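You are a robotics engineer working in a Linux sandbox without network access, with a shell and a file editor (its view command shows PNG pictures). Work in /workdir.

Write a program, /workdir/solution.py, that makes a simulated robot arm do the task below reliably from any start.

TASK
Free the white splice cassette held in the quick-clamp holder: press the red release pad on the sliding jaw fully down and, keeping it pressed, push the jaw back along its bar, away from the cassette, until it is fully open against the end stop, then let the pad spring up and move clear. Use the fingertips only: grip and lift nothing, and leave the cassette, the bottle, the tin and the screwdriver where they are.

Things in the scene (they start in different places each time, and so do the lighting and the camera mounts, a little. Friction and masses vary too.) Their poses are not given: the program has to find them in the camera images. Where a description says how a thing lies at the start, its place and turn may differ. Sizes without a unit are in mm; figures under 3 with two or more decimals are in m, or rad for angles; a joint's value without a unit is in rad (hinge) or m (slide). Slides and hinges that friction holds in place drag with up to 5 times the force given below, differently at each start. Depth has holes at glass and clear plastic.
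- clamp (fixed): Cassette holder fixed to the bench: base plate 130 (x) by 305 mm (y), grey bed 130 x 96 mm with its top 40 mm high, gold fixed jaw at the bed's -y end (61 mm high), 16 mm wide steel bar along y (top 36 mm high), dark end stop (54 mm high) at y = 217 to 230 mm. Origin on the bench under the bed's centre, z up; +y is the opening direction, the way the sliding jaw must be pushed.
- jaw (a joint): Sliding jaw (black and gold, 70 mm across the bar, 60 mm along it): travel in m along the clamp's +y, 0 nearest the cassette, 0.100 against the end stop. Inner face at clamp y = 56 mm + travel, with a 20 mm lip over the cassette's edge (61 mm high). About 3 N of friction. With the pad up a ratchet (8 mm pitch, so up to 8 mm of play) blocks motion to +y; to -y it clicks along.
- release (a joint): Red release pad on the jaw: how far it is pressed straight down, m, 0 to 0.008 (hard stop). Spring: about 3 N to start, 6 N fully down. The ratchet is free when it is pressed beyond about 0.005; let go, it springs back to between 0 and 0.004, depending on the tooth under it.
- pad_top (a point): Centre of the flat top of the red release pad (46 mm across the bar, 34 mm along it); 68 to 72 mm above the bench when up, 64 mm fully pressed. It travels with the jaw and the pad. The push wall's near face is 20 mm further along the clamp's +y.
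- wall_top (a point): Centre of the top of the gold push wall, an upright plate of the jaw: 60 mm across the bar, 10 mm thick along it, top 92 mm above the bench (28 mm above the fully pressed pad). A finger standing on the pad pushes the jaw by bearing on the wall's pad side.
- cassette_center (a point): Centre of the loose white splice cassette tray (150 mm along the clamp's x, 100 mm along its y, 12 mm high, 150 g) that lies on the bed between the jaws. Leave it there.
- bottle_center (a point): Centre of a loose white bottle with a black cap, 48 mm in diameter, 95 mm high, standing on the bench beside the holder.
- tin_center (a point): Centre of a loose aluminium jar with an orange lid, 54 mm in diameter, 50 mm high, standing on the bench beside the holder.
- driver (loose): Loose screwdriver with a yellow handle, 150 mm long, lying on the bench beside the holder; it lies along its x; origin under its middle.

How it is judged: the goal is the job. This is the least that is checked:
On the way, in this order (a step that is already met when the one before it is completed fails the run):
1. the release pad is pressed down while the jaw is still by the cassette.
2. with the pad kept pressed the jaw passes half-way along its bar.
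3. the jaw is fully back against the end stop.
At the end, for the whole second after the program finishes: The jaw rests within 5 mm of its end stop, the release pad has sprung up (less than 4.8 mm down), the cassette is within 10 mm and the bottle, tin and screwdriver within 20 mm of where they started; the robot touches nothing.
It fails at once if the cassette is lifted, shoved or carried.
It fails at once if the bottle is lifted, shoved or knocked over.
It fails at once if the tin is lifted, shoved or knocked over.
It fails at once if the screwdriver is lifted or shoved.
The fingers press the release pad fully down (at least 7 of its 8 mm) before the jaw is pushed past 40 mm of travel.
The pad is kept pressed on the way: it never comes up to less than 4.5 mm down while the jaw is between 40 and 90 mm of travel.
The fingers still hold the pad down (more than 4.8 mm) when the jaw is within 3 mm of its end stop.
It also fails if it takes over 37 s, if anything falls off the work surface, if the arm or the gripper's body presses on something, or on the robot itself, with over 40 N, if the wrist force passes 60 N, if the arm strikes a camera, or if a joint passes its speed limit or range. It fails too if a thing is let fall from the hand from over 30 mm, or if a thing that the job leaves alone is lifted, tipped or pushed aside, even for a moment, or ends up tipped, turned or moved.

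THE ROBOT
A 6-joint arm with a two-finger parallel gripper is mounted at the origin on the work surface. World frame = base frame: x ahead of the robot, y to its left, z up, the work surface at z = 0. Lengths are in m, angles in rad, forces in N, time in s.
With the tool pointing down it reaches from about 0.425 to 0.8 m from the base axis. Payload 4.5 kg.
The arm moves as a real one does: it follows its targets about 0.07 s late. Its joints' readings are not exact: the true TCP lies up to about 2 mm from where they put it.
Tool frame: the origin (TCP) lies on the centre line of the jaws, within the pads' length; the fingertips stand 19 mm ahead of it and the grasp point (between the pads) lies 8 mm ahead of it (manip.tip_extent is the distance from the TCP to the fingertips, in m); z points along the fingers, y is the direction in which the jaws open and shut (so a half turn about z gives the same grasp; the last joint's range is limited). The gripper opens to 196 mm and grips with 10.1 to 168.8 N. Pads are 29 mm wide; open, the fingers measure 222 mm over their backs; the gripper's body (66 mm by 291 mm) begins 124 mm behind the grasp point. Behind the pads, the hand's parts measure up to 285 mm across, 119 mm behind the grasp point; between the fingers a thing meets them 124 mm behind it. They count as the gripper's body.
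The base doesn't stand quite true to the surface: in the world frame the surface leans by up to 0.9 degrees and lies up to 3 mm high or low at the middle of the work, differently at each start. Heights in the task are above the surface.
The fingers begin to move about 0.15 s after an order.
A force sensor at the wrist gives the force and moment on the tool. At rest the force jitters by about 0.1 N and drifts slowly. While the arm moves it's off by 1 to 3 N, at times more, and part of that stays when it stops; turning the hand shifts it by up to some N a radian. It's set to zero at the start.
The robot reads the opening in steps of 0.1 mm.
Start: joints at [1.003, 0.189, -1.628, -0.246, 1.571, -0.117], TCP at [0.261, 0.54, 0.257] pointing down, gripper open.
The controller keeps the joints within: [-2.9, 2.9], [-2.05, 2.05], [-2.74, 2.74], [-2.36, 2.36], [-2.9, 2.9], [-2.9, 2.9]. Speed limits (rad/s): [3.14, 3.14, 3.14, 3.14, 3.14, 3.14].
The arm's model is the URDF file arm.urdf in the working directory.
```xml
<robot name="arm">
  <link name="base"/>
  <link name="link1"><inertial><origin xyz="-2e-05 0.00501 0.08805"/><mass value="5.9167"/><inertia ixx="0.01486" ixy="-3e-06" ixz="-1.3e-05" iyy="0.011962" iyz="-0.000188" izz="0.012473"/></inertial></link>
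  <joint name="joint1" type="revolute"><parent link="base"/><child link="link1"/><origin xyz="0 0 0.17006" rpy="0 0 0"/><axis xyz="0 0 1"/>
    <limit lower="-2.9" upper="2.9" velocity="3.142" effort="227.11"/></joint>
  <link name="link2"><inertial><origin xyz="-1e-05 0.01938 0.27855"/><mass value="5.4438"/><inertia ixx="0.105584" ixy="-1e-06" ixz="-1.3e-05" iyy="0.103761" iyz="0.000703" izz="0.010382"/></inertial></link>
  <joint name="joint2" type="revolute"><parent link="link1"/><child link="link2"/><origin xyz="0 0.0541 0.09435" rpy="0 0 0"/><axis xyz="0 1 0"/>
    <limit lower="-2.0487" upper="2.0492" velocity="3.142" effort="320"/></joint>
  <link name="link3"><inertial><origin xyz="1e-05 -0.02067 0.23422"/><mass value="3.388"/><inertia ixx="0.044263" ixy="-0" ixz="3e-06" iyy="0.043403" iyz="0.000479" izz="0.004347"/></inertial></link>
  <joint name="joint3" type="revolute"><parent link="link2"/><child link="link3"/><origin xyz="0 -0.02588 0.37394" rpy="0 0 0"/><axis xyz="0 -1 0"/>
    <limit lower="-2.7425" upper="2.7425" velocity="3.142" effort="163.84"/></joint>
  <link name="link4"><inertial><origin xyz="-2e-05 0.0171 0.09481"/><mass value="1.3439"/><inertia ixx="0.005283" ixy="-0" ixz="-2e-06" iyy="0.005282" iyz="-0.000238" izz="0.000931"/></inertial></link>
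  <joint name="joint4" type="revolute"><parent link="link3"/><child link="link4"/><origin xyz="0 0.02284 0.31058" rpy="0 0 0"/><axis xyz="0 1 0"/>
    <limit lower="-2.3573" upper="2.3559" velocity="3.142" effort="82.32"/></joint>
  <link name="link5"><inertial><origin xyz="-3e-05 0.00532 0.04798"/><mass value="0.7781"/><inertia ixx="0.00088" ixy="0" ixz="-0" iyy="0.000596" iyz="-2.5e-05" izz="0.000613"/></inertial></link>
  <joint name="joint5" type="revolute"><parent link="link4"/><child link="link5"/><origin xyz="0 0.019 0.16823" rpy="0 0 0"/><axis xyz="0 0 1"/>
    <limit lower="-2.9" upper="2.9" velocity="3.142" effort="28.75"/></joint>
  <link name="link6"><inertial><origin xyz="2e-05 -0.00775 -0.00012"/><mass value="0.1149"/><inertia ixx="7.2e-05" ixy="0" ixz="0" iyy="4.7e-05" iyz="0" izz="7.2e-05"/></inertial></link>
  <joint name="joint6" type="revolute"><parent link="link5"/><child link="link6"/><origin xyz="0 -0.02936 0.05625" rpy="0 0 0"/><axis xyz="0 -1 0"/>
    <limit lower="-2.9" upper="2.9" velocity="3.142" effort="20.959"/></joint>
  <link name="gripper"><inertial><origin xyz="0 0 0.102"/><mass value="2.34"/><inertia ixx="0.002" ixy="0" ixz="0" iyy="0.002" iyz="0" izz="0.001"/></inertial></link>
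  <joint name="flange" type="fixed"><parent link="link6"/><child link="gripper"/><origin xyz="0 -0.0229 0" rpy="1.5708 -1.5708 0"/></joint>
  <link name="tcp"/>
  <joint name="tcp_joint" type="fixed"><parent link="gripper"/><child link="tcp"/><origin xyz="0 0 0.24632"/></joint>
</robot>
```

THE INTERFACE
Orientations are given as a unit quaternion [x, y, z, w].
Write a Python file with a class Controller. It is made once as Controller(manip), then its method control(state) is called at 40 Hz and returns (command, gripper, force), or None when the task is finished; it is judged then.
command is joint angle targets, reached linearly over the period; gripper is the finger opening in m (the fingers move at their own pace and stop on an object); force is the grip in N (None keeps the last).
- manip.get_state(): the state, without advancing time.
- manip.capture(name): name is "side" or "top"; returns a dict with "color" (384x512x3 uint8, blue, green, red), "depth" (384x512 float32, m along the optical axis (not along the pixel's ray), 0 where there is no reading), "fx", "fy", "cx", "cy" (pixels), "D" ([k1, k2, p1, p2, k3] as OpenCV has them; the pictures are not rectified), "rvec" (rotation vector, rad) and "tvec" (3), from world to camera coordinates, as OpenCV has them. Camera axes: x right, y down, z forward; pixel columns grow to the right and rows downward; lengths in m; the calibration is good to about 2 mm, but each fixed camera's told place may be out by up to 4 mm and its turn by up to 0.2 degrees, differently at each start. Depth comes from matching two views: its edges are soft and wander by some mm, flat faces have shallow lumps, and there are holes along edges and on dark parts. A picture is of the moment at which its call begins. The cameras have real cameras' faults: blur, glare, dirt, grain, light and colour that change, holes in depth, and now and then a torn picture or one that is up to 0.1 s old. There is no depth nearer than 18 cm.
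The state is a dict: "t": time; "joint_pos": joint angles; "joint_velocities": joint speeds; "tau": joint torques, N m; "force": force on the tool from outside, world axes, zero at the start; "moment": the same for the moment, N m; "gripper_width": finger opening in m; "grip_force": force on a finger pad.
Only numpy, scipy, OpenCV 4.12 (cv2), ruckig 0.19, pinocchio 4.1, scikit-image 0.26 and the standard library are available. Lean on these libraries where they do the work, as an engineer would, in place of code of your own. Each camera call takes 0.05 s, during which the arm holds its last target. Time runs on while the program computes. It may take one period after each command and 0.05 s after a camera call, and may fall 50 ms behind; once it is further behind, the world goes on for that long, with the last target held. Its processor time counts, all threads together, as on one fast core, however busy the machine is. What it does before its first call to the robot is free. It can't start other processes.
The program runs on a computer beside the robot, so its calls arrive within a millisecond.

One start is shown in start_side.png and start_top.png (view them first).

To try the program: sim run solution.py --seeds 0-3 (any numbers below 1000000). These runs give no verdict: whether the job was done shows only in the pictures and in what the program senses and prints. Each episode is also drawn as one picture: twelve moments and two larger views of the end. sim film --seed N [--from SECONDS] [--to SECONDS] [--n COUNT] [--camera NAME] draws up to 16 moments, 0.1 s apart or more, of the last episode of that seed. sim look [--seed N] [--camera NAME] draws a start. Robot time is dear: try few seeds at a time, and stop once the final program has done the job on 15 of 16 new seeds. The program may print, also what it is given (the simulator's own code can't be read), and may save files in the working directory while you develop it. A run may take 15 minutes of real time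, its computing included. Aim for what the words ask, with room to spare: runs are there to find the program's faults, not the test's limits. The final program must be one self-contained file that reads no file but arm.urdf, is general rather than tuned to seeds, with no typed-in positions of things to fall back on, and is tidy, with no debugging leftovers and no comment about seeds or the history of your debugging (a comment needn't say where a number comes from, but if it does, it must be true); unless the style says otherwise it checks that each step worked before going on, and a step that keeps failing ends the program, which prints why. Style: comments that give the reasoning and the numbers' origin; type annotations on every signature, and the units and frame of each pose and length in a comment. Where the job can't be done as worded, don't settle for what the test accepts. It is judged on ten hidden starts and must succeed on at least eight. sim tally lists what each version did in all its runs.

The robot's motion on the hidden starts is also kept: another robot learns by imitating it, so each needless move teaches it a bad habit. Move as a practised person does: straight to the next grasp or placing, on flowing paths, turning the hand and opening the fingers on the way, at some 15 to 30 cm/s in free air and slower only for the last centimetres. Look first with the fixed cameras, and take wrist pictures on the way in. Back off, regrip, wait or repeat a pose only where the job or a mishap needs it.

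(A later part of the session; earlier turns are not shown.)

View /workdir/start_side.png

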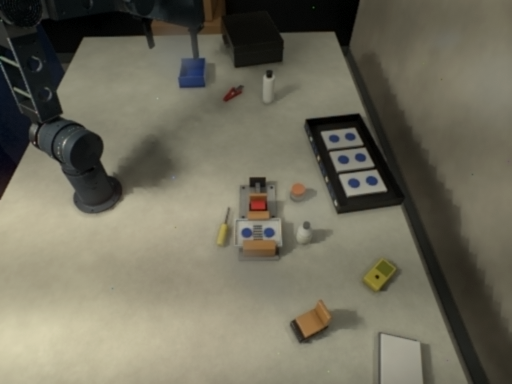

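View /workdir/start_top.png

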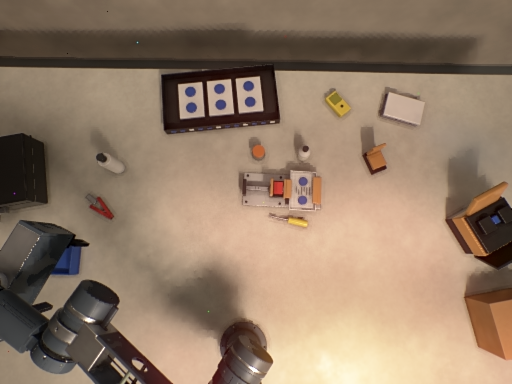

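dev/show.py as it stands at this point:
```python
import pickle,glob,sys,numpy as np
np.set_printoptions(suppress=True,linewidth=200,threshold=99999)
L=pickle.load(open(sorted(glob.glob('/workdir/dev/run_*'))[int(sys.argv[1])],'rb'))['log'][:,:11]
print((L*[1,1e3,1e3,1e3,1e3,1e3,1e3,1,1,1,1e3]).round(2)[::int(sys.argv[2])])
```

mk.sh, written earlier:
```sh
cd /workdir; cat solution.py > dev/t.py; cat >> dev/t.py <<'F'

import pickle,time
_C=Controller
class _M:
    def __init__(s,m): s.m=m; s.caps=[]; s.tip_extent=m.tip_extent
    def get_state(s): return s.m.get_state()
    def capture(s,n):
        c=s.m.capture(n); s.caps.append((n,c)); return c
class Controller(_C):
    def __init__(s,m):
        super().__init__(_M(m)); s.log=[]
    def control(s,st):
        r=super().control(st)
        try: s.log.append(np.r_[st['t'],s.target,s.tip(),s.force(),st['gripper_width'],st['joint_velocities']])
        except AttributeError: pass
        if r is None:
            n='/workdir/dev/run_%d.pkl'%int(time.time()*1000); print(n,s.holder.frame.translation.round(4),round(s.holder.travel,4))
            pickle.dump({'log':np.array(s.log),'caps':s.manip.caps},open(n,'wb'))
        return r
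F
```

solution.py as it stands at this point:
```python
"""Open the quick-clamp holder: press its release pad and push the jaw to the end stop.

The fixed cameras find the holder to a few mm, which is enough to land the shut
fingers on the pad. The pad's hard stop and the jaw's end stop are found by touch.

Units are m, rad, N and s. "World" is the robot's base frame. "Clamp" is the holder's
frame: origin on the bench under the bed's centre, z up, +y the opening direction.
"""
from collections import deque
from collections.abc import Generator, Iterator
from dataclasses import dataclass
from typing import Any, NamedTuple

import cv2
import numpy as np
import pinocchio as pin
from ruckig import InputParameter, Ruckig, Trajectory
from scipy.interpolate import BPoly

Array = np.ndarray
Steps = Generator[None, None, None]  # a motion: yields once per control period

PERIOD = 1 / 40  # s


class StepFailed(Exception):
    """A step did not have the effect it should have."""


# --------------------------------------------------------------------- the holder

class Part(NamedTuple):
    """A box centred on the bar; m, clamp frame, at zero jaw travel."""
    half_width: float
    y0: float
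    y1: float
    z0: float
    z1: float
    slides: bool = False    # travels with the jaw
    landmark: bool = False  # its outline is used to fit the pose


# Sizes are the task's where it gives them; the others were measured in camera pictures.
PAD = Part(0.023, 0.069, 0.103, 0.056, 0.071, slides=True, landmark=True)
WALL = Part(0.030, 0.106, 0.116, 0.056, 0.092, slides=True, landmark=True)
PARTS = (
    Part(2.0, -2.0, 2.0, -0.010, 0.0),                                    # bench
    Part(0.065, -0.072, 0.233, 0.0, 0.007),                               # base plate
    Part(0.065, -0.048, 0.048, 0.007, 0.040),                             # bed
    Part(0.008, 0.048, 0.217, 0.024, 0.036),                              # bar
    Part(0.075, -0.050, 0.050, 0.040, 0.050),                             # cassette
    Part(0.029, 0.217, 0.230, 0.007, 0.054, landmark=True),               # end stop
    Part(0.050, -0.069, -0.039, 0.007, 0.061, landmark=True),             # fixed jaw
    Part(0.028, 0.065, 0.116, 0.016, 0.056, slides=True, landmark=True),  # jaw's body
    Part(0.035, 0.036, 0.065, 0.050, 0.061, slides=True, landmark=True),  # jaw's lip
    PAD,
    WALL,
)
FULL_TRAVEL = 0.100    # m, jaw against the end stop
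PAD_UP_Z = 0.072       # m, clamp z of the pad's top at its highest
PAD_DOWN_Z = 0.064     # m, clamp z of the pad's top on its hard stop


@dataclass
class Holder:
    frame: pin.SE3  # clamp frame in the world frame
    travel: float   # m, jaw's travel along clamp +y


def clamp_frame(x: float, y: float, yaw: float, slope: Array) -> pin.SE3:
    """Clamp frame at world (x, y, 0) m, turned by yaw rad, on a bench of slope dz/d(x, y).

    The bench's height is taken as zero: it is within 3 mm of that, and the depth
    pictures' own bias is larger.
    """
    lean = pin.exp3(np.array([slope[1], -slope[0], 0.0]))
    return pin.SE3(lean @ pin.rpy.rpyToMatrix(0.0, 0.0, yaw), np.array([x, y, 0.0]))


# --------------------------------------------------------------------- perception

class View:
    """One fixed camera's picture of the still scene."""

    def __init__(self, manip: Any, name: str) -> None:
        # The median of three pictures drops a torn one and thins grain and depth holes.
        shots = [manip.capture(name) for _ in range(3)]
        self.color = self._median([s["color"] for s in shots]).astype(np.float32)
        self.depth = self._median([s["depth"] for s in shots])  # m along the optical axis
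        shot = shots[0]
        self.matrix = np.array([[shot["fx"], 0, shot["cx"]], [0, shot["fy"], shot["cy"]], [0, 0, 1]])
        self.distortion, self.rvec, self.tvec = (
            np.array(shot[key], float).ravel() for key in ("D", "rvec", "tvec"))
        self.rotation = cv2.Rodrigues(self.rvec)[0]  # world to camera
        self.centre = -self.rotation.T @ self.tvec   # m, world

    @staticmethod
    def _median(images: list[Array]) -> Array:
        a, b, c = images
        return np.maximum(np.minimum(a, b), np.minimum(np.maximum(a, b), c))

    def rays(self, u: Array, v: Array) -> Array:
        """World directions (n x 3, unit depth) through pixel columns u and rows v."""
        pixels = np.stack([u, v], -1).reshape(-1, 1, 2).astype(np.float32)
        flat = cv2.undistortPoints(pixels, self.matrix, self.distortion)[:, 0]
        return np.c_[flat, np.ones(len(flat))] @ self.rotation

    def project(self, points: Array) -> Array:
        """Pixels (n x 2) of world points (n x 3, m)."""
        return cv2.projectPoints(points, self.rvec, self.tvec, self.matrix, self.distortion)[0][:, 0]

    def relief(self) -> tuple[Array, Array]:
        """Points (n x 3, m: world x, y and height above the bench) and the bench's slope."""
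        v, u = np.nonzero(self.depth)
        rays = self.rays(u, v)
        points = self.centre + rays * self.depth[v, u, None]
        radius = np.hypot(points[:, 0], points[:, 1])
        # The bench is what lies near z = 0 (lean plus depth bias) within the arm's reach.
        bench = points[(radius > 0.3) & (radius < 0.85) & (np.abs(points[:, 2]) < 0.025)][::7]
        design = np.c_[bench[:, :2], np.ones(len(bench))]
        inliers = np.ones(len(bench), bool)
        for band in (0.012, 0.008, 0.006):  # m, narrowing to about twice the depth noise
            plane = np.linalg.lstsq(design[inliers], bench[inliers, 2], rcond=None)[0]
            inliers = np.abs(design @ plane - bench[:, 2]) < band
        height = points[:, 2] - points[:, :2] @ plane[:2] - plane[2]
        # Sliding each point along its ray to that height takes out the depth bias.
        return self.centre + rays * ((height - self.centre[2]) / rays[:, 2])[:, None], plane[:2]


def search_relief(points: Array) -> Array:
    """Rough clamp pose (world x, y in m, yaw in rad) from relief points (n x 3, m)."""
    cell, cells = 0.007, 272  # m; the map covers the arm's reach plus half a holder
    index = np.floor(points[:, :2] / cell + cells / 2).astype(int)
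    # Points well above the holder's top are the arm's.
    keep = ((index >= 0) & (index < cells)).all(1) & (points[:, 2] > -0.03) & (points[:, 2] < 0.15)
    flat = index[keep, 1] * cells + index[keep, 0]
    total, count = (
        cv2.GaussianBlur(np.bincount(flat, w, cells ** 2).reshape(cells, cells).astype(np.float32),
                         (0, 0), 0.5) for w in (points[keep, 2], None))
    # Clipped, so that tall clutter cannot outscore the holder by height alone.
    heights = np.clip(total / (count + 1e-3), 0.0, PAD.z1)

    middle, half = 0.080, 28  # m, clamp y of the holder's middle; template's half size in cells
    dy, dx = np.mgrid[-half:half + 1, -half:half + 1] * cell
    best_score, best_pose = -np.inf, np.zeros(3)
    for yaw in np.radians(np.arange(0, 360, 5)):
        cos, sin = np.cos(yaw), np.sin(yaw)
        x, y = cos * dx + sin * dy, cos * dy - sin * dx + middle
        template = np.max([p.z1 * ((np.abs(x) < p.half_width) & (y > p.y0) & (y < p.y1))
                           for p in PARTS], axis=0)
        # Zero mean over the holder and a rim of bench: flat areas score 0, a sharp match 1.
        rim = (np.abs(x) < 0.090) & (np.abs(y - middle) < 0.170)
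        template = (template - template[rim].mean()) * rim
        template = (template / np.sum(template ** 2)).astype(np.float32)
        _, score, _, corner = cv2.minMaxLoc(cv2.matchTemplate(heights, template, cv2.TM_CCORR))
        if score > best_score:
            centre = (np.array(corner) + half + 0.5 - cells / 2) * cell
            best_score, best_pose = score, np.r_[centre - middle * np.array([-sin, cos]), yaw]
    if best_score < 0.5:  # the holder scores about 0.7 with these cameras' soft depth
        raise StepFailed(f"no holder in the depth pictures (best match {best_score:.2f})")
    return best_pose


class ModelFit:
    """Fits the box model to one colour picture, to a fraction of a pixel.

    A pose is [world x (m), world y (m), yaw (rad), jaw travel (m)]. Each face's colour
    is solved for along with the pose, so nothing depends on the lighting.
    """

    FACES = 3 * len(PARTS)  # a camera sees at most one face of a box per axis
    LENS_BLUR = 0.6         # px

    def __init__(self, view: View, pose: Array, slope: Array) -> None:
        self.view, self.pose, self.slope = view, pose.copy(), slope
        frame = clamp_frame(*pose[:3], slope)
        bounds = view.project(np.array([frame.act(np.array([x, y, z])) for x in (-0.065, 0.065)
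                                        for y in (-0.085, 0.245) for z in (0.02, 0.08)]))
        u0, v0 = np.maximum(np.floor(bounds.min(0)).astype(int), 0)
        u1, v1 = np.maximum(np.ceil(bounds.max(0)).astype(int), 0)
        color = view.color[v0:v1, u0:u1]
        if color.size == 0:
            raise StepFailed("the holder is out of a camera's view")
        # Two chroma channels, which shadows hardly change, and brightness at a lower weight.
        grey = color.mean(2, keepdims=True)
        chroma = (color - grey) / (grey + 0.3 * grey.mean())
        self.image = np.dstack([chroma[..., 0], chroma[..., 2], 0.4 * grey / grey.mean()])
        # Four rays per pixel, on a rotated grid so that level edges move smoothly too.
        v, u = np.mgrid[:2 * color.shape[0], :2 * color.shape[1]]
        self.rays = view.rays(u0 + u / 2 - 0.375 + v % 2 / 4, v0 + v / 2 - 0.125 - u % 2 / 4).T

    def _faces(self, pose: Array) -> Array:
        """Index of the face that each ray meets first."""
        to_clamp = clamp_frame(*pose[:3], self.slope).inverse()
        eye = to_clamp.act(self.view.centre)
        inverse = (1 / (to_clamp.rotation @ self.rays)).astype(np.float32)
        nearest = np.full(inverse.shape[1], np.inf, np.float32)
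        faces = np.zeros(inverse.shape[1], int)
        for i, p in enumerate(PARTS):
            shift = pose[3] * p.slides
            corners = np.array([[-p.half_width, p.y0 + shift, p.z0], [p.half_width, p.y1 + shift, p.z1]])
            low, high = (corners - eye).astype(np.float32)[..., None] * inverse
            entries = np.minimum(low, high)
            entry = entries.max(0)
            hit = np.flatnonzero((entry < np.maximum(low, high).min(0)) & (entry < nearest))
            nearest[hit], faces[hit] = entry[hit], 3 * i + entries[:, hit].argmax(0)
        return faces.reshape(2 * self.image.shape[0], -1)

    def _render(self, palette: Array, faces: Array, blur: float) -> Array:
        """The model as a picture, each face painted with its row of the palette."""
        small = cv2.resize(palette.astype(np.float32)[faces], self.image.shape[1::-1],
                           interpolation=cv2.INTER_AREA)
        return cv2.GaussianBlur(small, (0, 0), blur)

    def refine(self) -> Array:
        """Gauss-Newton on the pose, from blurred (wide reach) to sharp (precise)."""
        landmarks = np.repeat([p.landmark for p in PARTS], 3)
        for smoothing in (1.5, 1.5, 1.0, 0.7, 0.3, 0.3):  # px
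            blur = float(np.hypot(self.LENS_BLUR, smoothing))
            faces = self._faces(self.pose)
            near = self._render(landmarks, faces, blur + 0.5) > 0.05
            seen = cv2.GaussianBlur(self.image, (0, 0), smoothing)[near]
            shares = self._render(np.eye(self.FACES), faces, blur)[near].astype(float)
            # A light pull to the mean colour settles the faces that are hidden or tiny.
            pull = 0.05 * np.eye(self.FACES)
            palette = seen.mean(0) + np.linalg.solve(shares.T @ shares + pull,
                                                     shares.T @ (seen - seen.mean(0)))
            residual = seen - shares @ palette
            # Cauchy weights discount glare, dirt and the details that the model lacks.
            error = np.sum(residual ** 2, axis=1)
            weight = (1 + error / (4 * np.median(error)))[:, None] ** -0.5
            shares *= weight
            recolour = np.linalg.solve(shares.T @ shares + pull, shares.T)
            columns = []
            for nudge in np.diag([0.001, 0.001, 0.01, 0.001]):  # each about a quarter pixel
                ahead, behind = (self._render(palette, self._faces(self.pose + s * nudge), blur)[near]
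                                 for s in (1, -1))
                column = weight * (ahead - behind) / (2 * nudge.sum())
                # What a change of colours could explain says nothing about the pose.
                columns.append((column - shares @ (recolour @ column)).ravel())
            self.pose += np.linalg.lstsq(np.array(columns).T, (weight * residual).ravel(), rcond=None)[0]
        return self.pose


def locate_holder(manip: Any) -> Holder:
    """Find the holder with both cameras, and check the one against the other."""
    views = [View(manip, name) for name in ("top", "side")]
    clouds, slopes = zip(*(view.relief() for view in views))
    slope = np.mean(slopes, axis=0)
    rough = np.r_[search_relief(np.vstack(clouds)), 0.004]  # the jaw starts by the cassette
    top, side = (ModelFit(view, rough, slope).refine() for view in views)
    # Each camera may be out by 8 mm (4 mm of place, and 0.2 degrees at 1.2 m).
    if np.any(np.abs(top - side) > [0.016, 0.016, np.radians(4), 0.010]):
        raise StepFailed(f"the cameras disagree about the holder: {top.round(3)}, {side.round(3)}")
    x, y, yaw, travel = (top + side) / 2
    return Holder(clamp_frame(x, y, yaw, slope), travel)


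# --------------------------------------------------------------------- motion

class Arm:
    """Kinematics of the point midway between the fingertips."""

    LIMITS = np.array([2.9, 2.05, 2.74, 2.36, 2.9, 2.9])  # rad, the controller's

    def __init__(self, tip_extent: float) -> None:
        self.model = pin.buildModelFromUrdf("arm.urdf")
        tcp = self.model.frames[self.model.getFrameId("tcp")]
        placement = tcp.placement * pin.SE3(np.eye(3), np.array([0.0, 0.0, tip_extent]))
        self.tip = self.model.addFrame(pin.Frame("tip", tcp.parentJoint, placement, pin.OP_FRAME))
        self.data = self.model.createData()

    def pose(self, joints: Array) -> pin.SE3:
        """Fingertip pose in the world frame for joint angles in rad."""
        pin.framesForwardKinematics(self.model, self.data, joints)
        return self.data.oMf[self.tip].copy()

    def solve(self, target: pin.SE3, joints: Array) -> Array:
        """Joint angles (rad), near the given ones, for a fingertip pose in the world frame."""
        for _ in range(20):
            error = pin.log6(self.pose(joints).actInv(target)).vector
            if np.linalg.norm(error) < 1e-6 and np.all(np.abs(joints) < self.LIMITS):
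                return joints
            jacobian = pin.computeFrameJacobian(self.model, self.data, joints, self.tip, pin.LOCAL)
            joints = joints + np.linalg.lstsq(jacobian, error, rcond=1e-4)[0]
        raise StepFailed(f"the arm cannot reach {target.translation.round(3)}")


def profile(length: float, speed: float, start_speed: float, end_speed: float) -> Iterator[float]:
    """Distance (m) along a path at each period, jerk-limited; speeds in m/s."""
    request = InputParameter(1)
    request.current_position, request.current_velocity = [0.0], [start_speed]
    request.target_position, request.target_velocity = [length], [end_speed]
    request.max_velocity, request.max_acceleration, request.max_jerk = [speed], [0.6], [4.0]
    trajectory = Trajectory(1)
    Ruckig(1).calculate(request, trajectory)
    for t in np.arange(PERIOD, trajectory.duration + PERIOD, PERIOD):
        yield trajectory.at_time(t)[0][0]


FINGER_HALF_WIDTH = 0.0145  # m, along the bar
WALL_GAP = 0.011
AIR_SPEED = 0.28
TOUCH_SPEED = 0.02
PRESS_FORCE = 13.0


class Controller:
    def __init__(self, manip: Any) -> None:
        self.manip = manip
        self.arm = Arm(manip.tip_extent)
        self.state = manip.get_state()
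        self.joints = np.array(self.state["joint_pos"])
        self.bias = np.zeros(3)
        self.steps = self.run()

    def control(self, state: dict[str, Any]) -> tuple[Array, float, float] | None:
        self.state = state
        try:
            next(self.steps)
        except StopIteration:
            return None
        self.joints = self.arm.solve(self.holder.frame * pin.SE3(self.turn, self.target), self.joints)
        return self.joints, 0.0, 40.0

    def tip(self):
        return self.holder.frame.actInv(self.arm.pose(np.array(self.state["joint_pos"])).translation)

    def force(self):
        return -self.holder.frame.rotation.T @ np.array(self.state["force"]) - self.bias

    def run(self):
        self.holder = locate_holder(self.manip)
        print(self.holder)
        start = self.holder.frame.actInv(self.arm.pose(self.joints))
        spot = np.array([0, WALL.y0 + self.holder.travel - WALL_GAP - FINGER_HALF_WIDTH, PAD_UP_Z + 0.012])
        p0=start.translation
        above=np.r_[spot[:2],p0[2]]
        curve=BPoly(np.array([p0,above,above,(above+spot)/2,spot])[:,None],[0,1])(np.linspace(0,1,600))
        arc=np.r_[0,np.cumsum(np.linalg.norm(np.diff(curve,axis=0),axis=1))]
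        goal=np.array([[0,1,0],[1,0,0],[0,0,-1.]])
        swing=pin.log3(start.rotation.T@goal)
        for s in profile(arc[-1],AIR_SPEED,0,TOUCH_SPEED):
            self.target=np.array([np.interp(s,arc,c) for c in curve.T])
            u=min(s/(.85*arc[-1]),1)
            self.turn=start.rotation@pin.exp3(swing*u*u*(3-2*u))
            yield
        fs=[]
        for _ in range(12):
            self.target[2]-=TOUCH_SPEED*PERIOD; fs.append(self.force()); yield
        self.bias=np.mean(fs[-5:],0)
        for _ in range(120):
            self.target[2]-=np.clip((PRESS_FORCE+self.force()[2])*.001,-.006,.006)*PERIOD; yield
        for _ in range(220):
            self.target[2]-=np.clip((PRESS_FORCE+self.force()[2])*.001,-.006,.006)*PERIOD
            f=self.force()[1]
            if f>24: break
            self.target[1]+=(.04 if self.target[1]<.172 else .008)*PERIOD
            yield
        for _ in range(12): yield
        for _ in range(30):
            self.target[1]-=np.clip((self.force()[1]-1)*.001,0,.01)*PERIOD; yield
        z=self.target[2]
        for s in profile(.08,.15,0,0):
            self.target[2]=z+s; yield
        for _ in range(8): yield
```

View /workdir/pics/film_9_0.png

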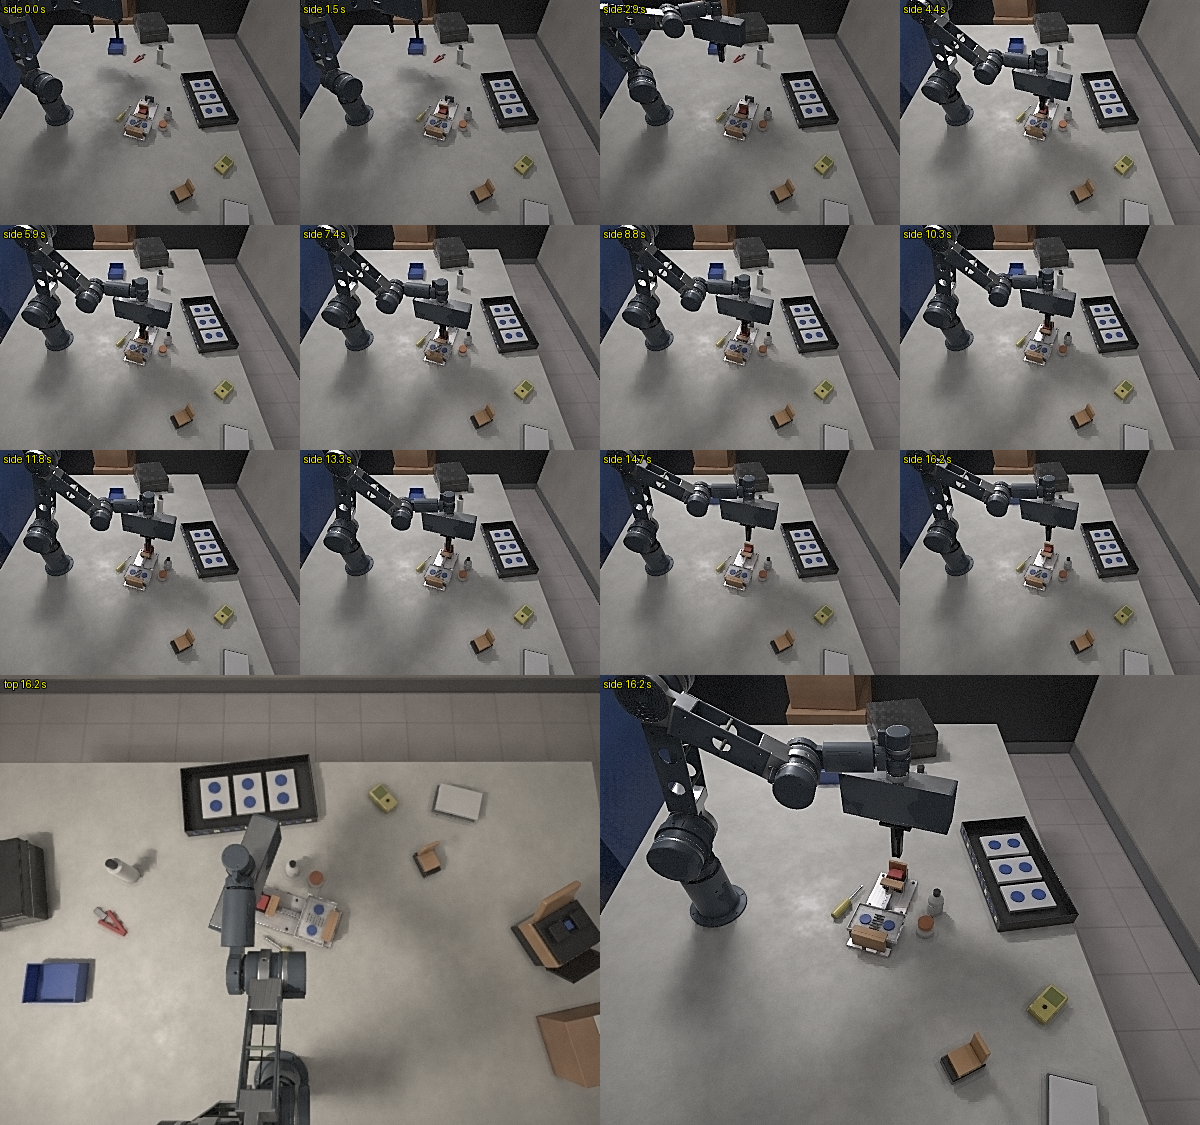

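```bash
cd /workdir; python3 - <<'E'
s=open('solution.py').read()
s=s[:s.index('FINGER_HALF_WIDTH')]
s=s.replace("from collections import deque\n","")
s=s.replace('''    frame: pin.SE3  # clamp frame in the world frame
    travel: float   # m, jaw's travel along clamp +y
''','''    frame: pin.SE3    # clamp frame in the world frame
    travel: float     # m, jaw's travel along clamp +y
    side_pose: Array  # the side camera's own fit (see ModelFit), for later looks with it
    slope: Array      # the bench's dz/dx and dz/dy, world frame
''')
s=s.replace("return Holder(clamp_frame(x, y, yaw, slope), travel)\n",'''return Holder(clamp_frame(x, y, yaw, slope), travel, side, slope)


def see_travel(manip: Any, holder: Holder) -> float:
    """The jaw's travel (m, along clamp +y) from the side camera, which sees under the hand."""
    return ModelFit(View(manip, "side"), holder.side_pose, holder.slope).scan_travel()
''')
s=s.replace('''            # A light pull to the mean colour settles the faces that are hidden or tiny.
            pull = 0.05 * np.eye(self.FACES)
            palette = seen.mean(0) + np.linalg.solve(shares.T @ shares + pull,
                                                     shares.T @ (seen - seen.mean(0)))
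''','''            palette = self._palette(shares, seen)
''')
s=s.replace('''            recolour = np.linalg.solve(shares.T @ shares + pull, shares.T)
''','')
s=s.replace("(column - shares @ (recolour @ column))","(column - shares @ self._palette(shares, column))")
s=s.replace('''    def refine(self)''','''    def _palette(self, shares: Array, pixels: Array) -> Array:
        """Face colours that best explain the pixels, given each face's share of each pixel."""
        # A light pull to the mean colour settles the faces that are hidden or tiny.
        mean = pixels.mean(0)
        return mean + np.linalg.solve(shares.T @ shares + 0.05 * np.eye(self.FACES),
                                      shares.T @ (pixels - mean))

    def scan_travel(self) -> float:
        """The travel (m) that best explains the picture, the rest of the pose being known."""
        seen = self.image.reshape(-1, 3)

        def misfit(travel: float) -> float:
            faces = self._faces(np.r_[self.pose[:3], travel])
            shares = self._render(np.eye(self.FACES), faces, self.LENS_BLUR).reshape(-1, self.FACES)
            return float(np.sum((seen - shares @ self._palette(shares, seen)) ** 2))

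        # Steps well under the pad's length cannot skip the match; then to the millimetre.
        rough = min(np.linspace(0.0, FULL_TRAVEL, 11), key=misfit)
        return float(min(rough + np.linspace(-0.005, 0.005, 11), key=misfit))

    def refine(self)''')
s+='''def smoothstep(share: float) -> float:
    """Rises from 0 to 1, level at both ends, as share goes from 0 to 1."""
    share = min(share, 1.0)
    return share * share * (3 - 2 * share)


# The fingers stand side by side across the bar, so both bear on the wall edgewise.
FINGER_HALF_WIDTH = 0.0145  # m, along the bar
# The fingers come down this far short of the wall: more than the cameras' and the
# joints' errors together, while over half of the fingertip is still on the pad.
WALL_GAP = 0.014            # m, along the bar
HEIGHT_DOUBT = 0.006        # m: the bench's 3 mm, its lean, and the joints' 2 mm
CLEAR_Z = WALL.z1 + 0.045   # m, clamp z of fingertips that are clear of holder and bottle

AIR_SPEED = 0.28    # m/s
NEAR_SPEED = 0.025  # m/s, the last centimetre above the pad
PUSH_SPEED = 0.09   # m/s
# The arm runs on for about 0.1 s after a stop is felt, and measured about 17 N/mm stiff
# downward and 4 N/mm along the bar: these speeds keep the overshoot under 15 N.
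PRESS_SPEED = 0.008  # m/s
SEAT_SPEED = 0.015   # m/s

BOTTOMED_FORCE = 11.0  # N: the spring's 6 N, the sensor's 3 N and a margin
HOLD_FORCE = 14.0      # N, on the pad during the push
SEAT_FORCE = 8.0       # N, above the jaw's running drag: it has met the end stop
JAM_FORCE = 30.0       # N, along the bar: twice the greatest drag
BUMP_FORCE = 15.0      # N, in free air: far above the sensor's error in motion
# Yield per newton. Times 17 N/mm it makes a loop of 7 rad/s, stable with the arm's lag.
COMPLIANCE = 0.0004    # m/s/N

ATTEMPTS = 3


class Controller:
    """Runs the job as one generator, which control() advances by a period at a time."""

    def __init__(self, manip: Any) -> None:
        self.manip = manip
        self.arm = Arm(manip.tip_extent)
        self.state = manip.get_state()
        self.joints = np.array(self.state["joint_pos"])  # rad, the last command
        self.holder: Holder
        self.target = np.zeros(3)  # m, clamp frame: where the fingertips are sent
        self.turn = np.eye(3)      # the tool's orientation in the clamp frame
        self.bias = np.zeros(3)    # N, clamp frame: the force read with nothing touched
        self.steps = self.job()

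    def control(self, state: dict[str, Any]) -> tuple[Array, float, float] | None:
        self.state = state
        try:
            next(self.steps)
            goal = self.holder.frame * pin.SE3(self.turn, self.target)
            self.joints = self.arm.solve(goal, self.joints)
        except StopIteration:
            return None
        except StepFailed as failure:
            print(f"Giving up: {failure}")
            return None
        return self.joints, 0.0, 40.0  # fingers shut on each other, to act as one firm finger

    def tip(self) -> Array:
        """Where the joints' readings put the fingertips; m, clamp frame."""
        return self.holder.frame.actInv(self.arm.pose(np.array(self.state["joint_pos"])).translation)

    def force(self) -> Array:
        """Force that the fingers exert; N, clamp frame (pressing is -z, pushing is +y)."""
        return -self.holder.frame.rotation.T @ np.array(self.state["force"]) - self.bias

    def job(self) -> Steps:
        """Look, press, push, let go and look again; a failed try is repeated from above."""
        self.holder = self.look()
        gap = WALL_GAP
        for _ in range(ATTEMPTS):
            try:
                yield from self.approach(gap)
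                yield from self.press()
                yield from self.push()
                seated = True
            except StepFailed as failure:
                print(f"Try failed: {failure}")
                seated = False
                if self.tip()[2] > PAD_UP_Z + HEIGHT_DOUBT:  # caught on the wall's top
                    gap += 0.005
            yield from self.withdraw()
            self.holder.travel = see_travel(self.manip, self.holder)
            print(f"The jaw is seen at {1000 * self.holder.travel:.0f} mm of travel.")
            # Touch is the finer sense; the camera, good to some mm, confirms the jaw stayed.
            if seated and self.holder.travel > FULL_TRAVEL - 0.008:
                print("Done: the jaw is against the end stop and the hand is clear.")
                return
        raise StepFailed(f"the jaw is not open after {ATTEMPTS} tries")

    def look(self) -> Holder:
        """Find the holder, with fresh pictures if the first ones don't make sense."""
        for _ in range(ATTEMPTS):
            try:
                return locate_holder(self.manip)
            except StepFailed as failure:
                print(f"Look failed: {failure}")
        raise StepFailed("the holder was not found")

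    def approach(self, gap: float) -> Steps:
        """Sweep to just above the pad, gap m short of the wall, turning the hand on the way."""
        start = self.holder.frame.actInv(self.arm.pose(self.joints))
        self.target, self.turn = start.translation.copy(), start.rotation.copy()
        # Tool z down and tool x along the bar, whichever way is the shorter turn.
        way = np.copysign(1.0, start.rotation[1, 0])
        swing = pin.log3(start.rotation.T @ np.array([[0, way, 0], [way, 0, 0], [0, 0, -1.0]]))
        end = np.array([0.0, WALL.y0 + self.holder.travel - gap - FINGER_HALF_WIDTH,
                        PAD_UP_Z + 2 * HEIGHT_DOUBT])
        # With both inner control points over the end, the curve stays high above the
        # things on the bench and is plumb by the time it passes the wall's top.
        rise = np.array([0.0, 0.0, start.translation[2] - end[2]])
        corners = np.array([start.translation, end + 0.8 * rise, end + 0.5 * rise, end])
        curve = BPoly(corners[:, None], [0, 1])(np.linspace(0, 1, 500))
        arc = np.r_[0.0, np.cumsum(np.linalg.norm(np.diff(curve, axis=0), axis=1))]
        for distance in profile(arc[-1], AIR_SPEED, 0.0, NEAR_SPEED):
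            if np.linalg.norm(self.force()) > BUMP_FORCE:
                raise StepFailed("the hand touched something on the way to the pad")
            self.target = np.array([np.interp(distance, arc, axis) for axis in curve.T])
            self.turn = start.rotation @ pin.exp3(swing * smoothstep(distance / (0.85 * arc[-1])))
            yield
        if self.state["gripper_width"] > 0.005:
            raise StepFailed("the fingers did not shut")

    def press(self) -> Steps:
        """Carry on down until the pad is felt to reach its hard stop."""
        free_readings = []
        while self.tip()[2] > PAD_UP_Z + HEIGHT_DOUBT:
            if np.linalg.norm(self.force()) > BUMP_FORCE:
                raise StepFailed("the fingers met something above the pad")
            free_readings.append(self.force())
            self.target[2] -= NEAR_SPEED * PERIOD
            yield
        # Zero the sensor on the way, moving steadily with the hand already turned.
        if free_readings:
            self.bias += np.mean(free_readings[-5:], axis=0)
        slow_z = PAD_DOWN_Z + HEIGHT_DOUBT  # m, clamp z: the highest the hard stop can be
        while -self.force()[2] < BOTTOMED_FORCE:
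            if self.tip()[2] < PAD_DOWN_Z - HEIGHT_DOUBT - 0.002:
                raise StepFailed("the fingers found no pad")
            speed = np.interp(self.target[2], [slow_z, slow_z + 0.003], [PRESS_SPEED, NEAR_SPEED])
            self.target[2] -= speed * PERIOD
            yield
        if self.tip()[2] > slow_z + 0.002:
            raise StepFailed("the pad did not go down")

    def push(self) -> Steps:
        """Slide along the bar, holding the pad down, until the end stop is felt."""
        start_y = self.tip()[1]
        # Friction on the pad may carry the jaw, or the fingers may slip up to the wall:
        # so they meet the end stop between these two values of clamp y (m).
        carried_y = start_y + FULL_TRAVEL - self.holder.travel
        walled_y = WALL.y0 + FULL_TRAVEL - FINGER_HALF_WIDTH
        doubt = 0.008  # m, along the bar: the cameras' and the joints' errors
        quick = max(walled_y - doubt - self.target[1], 0.005)
        strides = iter(np.diff([0.0, *profile(quick, PUSH_SPEED, 0.0, SEAT_SPEED)]))
        drags = []
        while True:
            force, tip = self.force(), self.tip()
            if tip[1] < carried_y - doubt:
                drags.append(force[1])
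                if force[1] > JAM_FORCE:
                    raise StepFailed("the jaw stuck short of the end stop")
            elif force[1] > (np.median(drags) + SEAT_FORCE if drags else JAM_FORCE):
                return
            if tip[1] > walled_y + 2 * doubt:
                raise StepFailed("no end stop was felt")
            if tip[2] < PAD_DOWN_Z - HEIGHT_DOUBT - 0.002:
                raise StepFailed("the fingers slid off the pad")
            # Yielding sideways and up and down absorbs the errors in the bar's direction.
            self.target[[0, 2]] -= COMPLIANCE * (force[[0, 2]] + [0.0, HOLD_FORCE]) * PERIOD
            self.target[1] += next(strides, SEAT_SPEED * PERIOD)
            yield

    def withdraw(self) -> Steps:
        """Ease off the wall and rise clear, letting the pad spring up under the fingers."""
        # The target leads the fingers by the arm's flex. Taking back that, and no more,
        # unloads the wall without dragging the jaw off its stop.
        start, tip = self.target.copy(), self.tip()
        flex = np.r_[tip[:2] - start[:2], 0.0]
        ease_periods = 8
        rises = profile(max(CLEAR_Z - start[2], 0.010), AIR_SPEED, 0.0, 0.0)
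        for period, rise in enumerate([0.0] * (ease_periods // 2) + list(rises), start=1):
            # Once above the risen pad, the fingers also drift away from the wall.
            drift = 0.008 * smoothstep(max(rise - 0.012, 0.0) / 0.050)
            self.target = start + flex * smoothstep(period / ease_periods) + [0.0, -drift, rise]
            yield
'''
open('solution.py','w').write(s)
E
cat > dev/sum.py <<'E'
import pickle,glob,sys,numpy as np
import matplotlib; matplotlib.use('Agg'); import matplotlib.pyplot as plt
E
python3 -c "import matplotlib" ; sh dev/mk.sh; sim run dev/t.py --seeds 1-3; python3 dev/show.py -1 2 | tail -n +50
```

```text
seed 1: ran (10.08 s, 0.76 s of it while the program computed)
  peaks (forces smoothed over 0.04 s; joint_speed as a share of its limit): {'wrist_N': 29.06, 'joint_speed': 0.3}
  printed:
    The jaw is seen at 93 mm of travel.
    Done: the jaw is against the end stop and the hand is clear.
    /workdir/dev/run_1799215546967.pkl [ 0.5404 -0.1126  0.    ] 0.093
seed 2: ran (10.21 s, 0.98 s of it while the program computed)
  peaks (forces smoothed over 0.04 s; joint_speed as a share of its limit): {'wrist_N': 34.3, 'joint_speed': 0.2}
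  printed:
    The jaw is seen at 94 mm of travel.
    Done: the jaw is against the end stop and the hand is clear.
    /workdir/dev/run_1799215547001.pkl [ 0.522 -0.094  0.   ] 0.094
seed 3: stopped at 16.60 s: the force at the wrist passed 60 N (16.6 s, 0.49 s of it while the program computed)
  peaks (forces smoothed over 0.04 s; joint_speed as a share of its limit): {'wrist_N': 61.21, 'joint_speed': 0.26}
  printed:
    The jaw is seen at 90 mm of travel.
    The jaw is seen at 48 mm of travel.
    Try failed: the jaw stuck short of the end stop
seed 1 drawn, picture: /workdir/pics/film_12_1.png
seed 2 drawn, picture: /workdir/pics/film_12_2.png
seed 3 drawn, picture: /workdir/pics/film_12_3.png
3 run
 [   3.5   -40.65  101.59  161.86  -61.79  111.72  171.47    0.12    0.12   -1.18    0.45]
 [   3.55  -29.69   95.87  155.31  -50.12  105.68  166.67   -0.99   -0.97   -0.85    0.45]
 [   3.6   -19.66   90.64  147.37  -38.74   99.81  161.05   -0.38    0.96   -1.77    0.45]
 [   3.65  -11.42   86.35  138.04  -27.9    94.23  154.31   -2.55    2.09   -1.28    0.45]
 [   3.7    -5.71   83.38  127.88  -18.19   89.25  146.24   -2.33    2.76   -0.64    0.45]
 [   3.75   -2.48   81.69  117.96  -10.07   85.38  137.26   -2.06    1.37   -2.2     0.45]
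 [   3.8    -0.94   80.89  109.04   -4.69   82.61  127.36   -2.05    0.04   -1.92    0.45]
 [   3.85   -0.31   80.56  101.49   -1.86   80.88  117.46   -0.99    1.44   -1.51    0.45]
 [   3.9    -0.08   80.44   95.41   -0.64   79.98  108.54   -0.11    0.31    0.46    0.45]
 [   3.95   -0.02   80.41   90.82   -0.21   79.65  101.09   -1.04   -0.51    0.96    0.45]
 [   4.     -0.     80.4    87.7    -0.11   79.58   95.21   -0.33   -1.25    1.57    0.45]
 [   4.05   -0.     80.4    85.68   -0.08   79.57   90.88   -2.15   -0.01    2.17    0.45]
 [   4.1    -0.     80.4    84.28    0.02   79.62   87.95   -0.68    0.46    0.95    0.45]
 [   4.15    0.     80.4    83.37    0.18   79.73   86.07    0.38    0.64    0.31    0.45]
 [   4.2     0.     80.4    82.12    0.33   79.82   84.87    0.4     0.45   -0.46    0.45]
 [   4.25    0.     80.4    80.87    0.51   79.92   83.82   -0.19   -0.06   -0.51    0.45]
 [   4.3     0.     80.4    79.62    0.59   79.96   82.6    -0.64   -0.22   -0.25    0.45]
 [   4.35    0.     80.4    78.37    0.54   79.99   81.24   -0.14    0.12    0.11    0.45]
 [   4.4     0.     80.4    77.12    0.44   80.05   79.84   -0.2     0.12   -0.08    0.45]
 [   4.45    0.     80.4    75.87    0.34   80.11   78.47    0.03   -0.68   -0.31    0.45]
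 [   4.5     0.     80.4    74.62    0.26   80.17   77.12    0.97   -0.46   -0.75    0.45]
 [   4.55    0.     80.4    73.37    0.19   80.22   75.79    0.09   -0.15   -0.12    0.45]
 [   4.6     0.     80.4    72.16    0.14   80.27   74.48   -0.28   -0.09   -0.44    0.45]
 [   4.65    0.     80.4    71.22    0.1    80.3    73.19   -0.62    0.37   -0.36    0.45]
 [   4.7     0.     80.4    70.53    0.04   80.32   72.     -0.49    0.58   -0.41    0.45]
 [   4.75    0.     80.4    70.02   -0.01   80.32   71.05   -0.41   -0.09    0.27    0.45]
 [   4.8     0.     80.4    69.61   -0.03   80.34   70.37   -0.43   -0.29    0.5     0.45]
 [   4.85    0.     80.4    69.21    0.05   80.39   69.98    1.06    0.59   -2.37    0.45]
 [   4.9     0.     80.4    68.81    0.07   80.41   69.64    1.61    1.46   -2.87    0.45]
 [   4.95    0.     80.4    68.41    0.07   80.41   69.27    1.79    1.47   -2.91    0.45]
 [   5.      0.     80.4    68.01    0.07   80.41   68.87    1.98    1.59   -2.56    0.45]
 [   5.05    0.     80.4    67.61    0.07   80.41   68.47    2.27    1.64   -3.26    0.45]
 [   5.1     0.     80.4    67.21    0.07   80.41   68.07    1.44    1.6    -3.05    0.45]
 [   5.15    0.     80.4    66.81    0.07   80.42   67.66    2.03    2.08   -3.55    0.45]
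 [   5.2     0.     80.4    66.41    0.07   80.42   67.25    2.07    1.54   -3.44    0.45]
 [   5.25    0.     80.4    66.01    0.08   80.42   66.84    2.16    1.6    -4.26    0.45]
 [   5.3     0.     80.4    65.61    0.07   80.42   66.43    2.52    1.72   -3.94    0.45]
 [   5.35    0.     80.4    65.21    0.08   80.42   66.03    2.55    1.82   -4.46    0.45]
 [   5.4     0.     80.4    64.81    0.08   80.43   65.63    2.95    1.73   -4.76    0.45]
 [   5.45    0.     80.4    64.41    0.08   80.42   65.22    2.57    2.04   -4.83    0.45]
 [   5.5     0.     80.4    64.01    0.08   80.43   64.82    3.09    2.35   -4.97    0.45]
 [   5.55    0.     80.4    63.61    0.08   80.43   64.42    2.97    2.19   -5.19    0.45]
 [   5.6     0.     80.4    63.21    0.08   80.43   64.02    3.14    1.68   -5.4     0.45]
 [   5.65    0.     80.4    62.81    0.09   80.43   63.63    3.08    1.88   -5.24    0.45]
 [   5.7     0.     80.4    62.41    0.09   80.43   63.24    2.78    2.12   -6.2     0.45]
 [   5.75   -0.07   80.41   62.21    0.27   80.57   63.11    6.82    4.    -13.46    0.45]
 [   5.8    -0.25   80.68   62.27    0.37   80.66   63.04    9.49    5.2   -17.74    0.45]
 [   5.85   -0.43   81.7    62.35    0.33   80.73   63.03    8.8     7.4   -17.72    0.45]
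 [   5.9    -0.58   83.95   62.42    0.25   80.8    63.01    6.97    8.99  -17.87    0.45]
 [   5.95   -0.75   87.43   62.51    0.33   81.12   62.94    9.33   14.2   -18.91    0.45]
 [   6.     -0.93   91.66   62.61    0.3    83.02   62.95    8.32   14.23  -18.4     0.45]
 [   6.05   -1.08   96.15   62.68    0.22   86.32   62.98    7.37   13.68  -16.87    0.45]
 [   6.1    -1.19  100.65   62.69    0.16   90.28   63.      5.12   13.05  -13.56    0.45]
 [   6.15   -1.27  105.15   62.68    0.13   94.58   63.01    4.15   12.04  -12.74    0.45]
 [   6.2    -1.33  109.65   62.65    0.11   99.     63.      2.63   11.96  -12.1     0.45]
 [   6.25   -1.38  114.15   62.62    0.12  103.48   62.99    1.96   13.76  -12.79    0.45]
 [   6.3    -1.4   118.65   62.59    0.12  107.98   62.99    1.02   12.52  -12.21    0.45]
 [   6.35   -1.46  123.15   62.56    0.13  112.49   62.97    3.47   11.35  -12.61    0.45]
 [   6.4    -1.52  127.65   62.52    0.14  117.     62.97    2.41   13.5   -12.19    0.45]
 [   6.45   -1.54  132.15   62.5     0.15  121.51   62.96    1.27   12.39  -13.38    0.45]
 [   6.5    -1.58  136.65   62.47    0.16  126.01   62.95    1.28   13.38  -12.7     0.45]
 [   6.55   -1.58  141.15   62.43    0.16  130.51   62.94    0.57   12.22  -12.17    0.45]
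 [   6.6    -1.6   145.65   62.39    0.18  135.02   62.93    1.26   14.22  -12.25    0.45]
 [   6.65   -1.63  150.15   62.35    0.2   139.55   62.92    1.51   13.59  -11.54    0.45]
 [   6.7    -1.66  154.65   62.31    0.21  144.08   62.91    1.13   11.82  -11.83    0.45]
 [   6.75   -1.68  159.15   62.28    0.22  148.6    62.9     0.46   11.34  -13.06    0.45]
 [   6.8    -1.69  163.65   62.26    0.24  153.13   62.89    0.17   11.03  -12.86    0.45]
 [   6.85   -1.7   168.15   62.25    0.25  157.65   62.88    0.5    12.21  -13.8     0.45]
 [   6.9    -1.72  172.61   62.26    0.27  162.15   62.87    1.33   13.11  -13.83    0.45]
 [   6.95   -1.73  176.68   62.26    0.28  166.64   62.87    0.79   12.3   -13.29    0.45]
 [   7.     -1.73  179.85   62.23    0.27  170.98   62.87   -0.47   11.86  -12.71    0.45]
 [   7.05   -1.75  181.83   62.2     0.28  174.82   62.86    0.62   11.36  -12.25    0.45]
 [   7.1    -1.75  182.95   62.17    0.32  177.62   62.81    0.42   12.42  -13.21    0.45]
 [   7.15   -1.75  183.73   62.16    0.38  179.35   62.77    0.03   12.75  -14.      0.45]
 [   7.2    -1.76  184.48   62.16    0.45  180.36   62.75    0.95   14.44  -14.17    0.45]
 [   7.25   -1.79  185.23   62.17    0.5   181.07   62.73    1.4    15.19  -14.25    0.45]
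 [   7.3    -1.8   185.98   62.17    0.52  181.79   62.74    0.46   14.18  -13.78    0.45]
 [   7.35   -1.82  186.73   62.15    0.53  182.56   62.76    0.95   13.3   -12.4     0.45]
 [   7.4    -1.83  187.48   62.11    0.53  183.33   62.76    0.25   12.9   -12.2     0.45]
 [   7.45   -1.82  188.23   62.08    0.53  184.09   62.74   -0.22   13.23  -12.46    0.45]
 [   7.5    -1.82  188.98   62.05    0.55  184.83   62.72    0.03   13.41  -12.68    0.45]
 [   7.55   -1.74  189.17   62.07    0.64  185.1    62.63    5.95   21.32  -20.61    0.45]
 [   7.6    -1.06  188.01   62.07    0.69  185.13   62.59    9.84   24.37  -24.85    0.45]
 [   7.65   -0.14  186.45   62.08    0.71  185.1    62.6    10.32   21.63  -23.89    0.45]
 [   7.7     0.53  185.28   62.35    0.83  185.05   62.58   10.83   16.26  -21.24    0.45]
 [   7.75    0.64  185.1    63.37    1.    185.02   62.59   10.1    12.22  -20.59    0.45]
 [   7.8     0.64  185.1    65.63    1.    184.91   62.71    8.89   10.11  -16.14    0.45]
 [   7.85    0.64  185.1    69.38    0.54  184.52   63.12   -0.22    4.9    -2.89    0.45]
 [   7.9     0.64  185.1    74.63    0.46  184.49   65.21   -2.15    4.29   -2.92    0.45]
 [   7.95    0.64  184.64   81.34    0.3   184.52   69.     -0.7     1.4     0.66    0.45]
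 [   8.      0.64  183.35   89.17   -0.76  184.84   73.94    0.49   -0.61    0.88    0.45]
 [   8.05    0.64  181.45   97.6    -1.12  184.32   80.58    0.68   -1.3     0.58    0.45]
 [   8.1     0.64  179.45  106.15   -1.03  183.08   88.56   -1.42   -0.8    -1.68    0.45]
 [   8.15    0.64  177.9   114.31   -0.85  181.39   97.16   -1.14    1.23   -0.49    0.45]
 [   8.2     0.64  177.16  121.58   -0.66  179.68  105.8    -0.61    1.12   -0.75    0.45]
 [   8.25    0.64  177.1   127.51   -0.48  178.43  113.96    0.07    0.3    -0.58    0.45]
 [   8.3     0.64  177.1   131.93   -0.3   177.9   121.15    0.63    0.12   -1.14    0.45]
 [   8.35    0.64  177.1   134.86   -0.18  177.82  126.97    0.17   -0.08   -1.4     0.45]
 [   8.4     0.64  177.1   136.38   -0.12  177.81  131.24   -0.6    -0.36   -1.11    0.45]
 [   8.45    0.64  177.1   136.93   -0.06  177.78  134.04   -1.68    0.22   -0.58    0.45]
 [   8.5     0.64  177.1   137.     -0.02  177.69  135.51   -0.96    0.46   -0.43    0.45]]
Traceback (most recent call last):
  File "<string>", line 1, in <module>
    import matplotlib
ModuleNotFoundError: No module named 'matplotlib'
```

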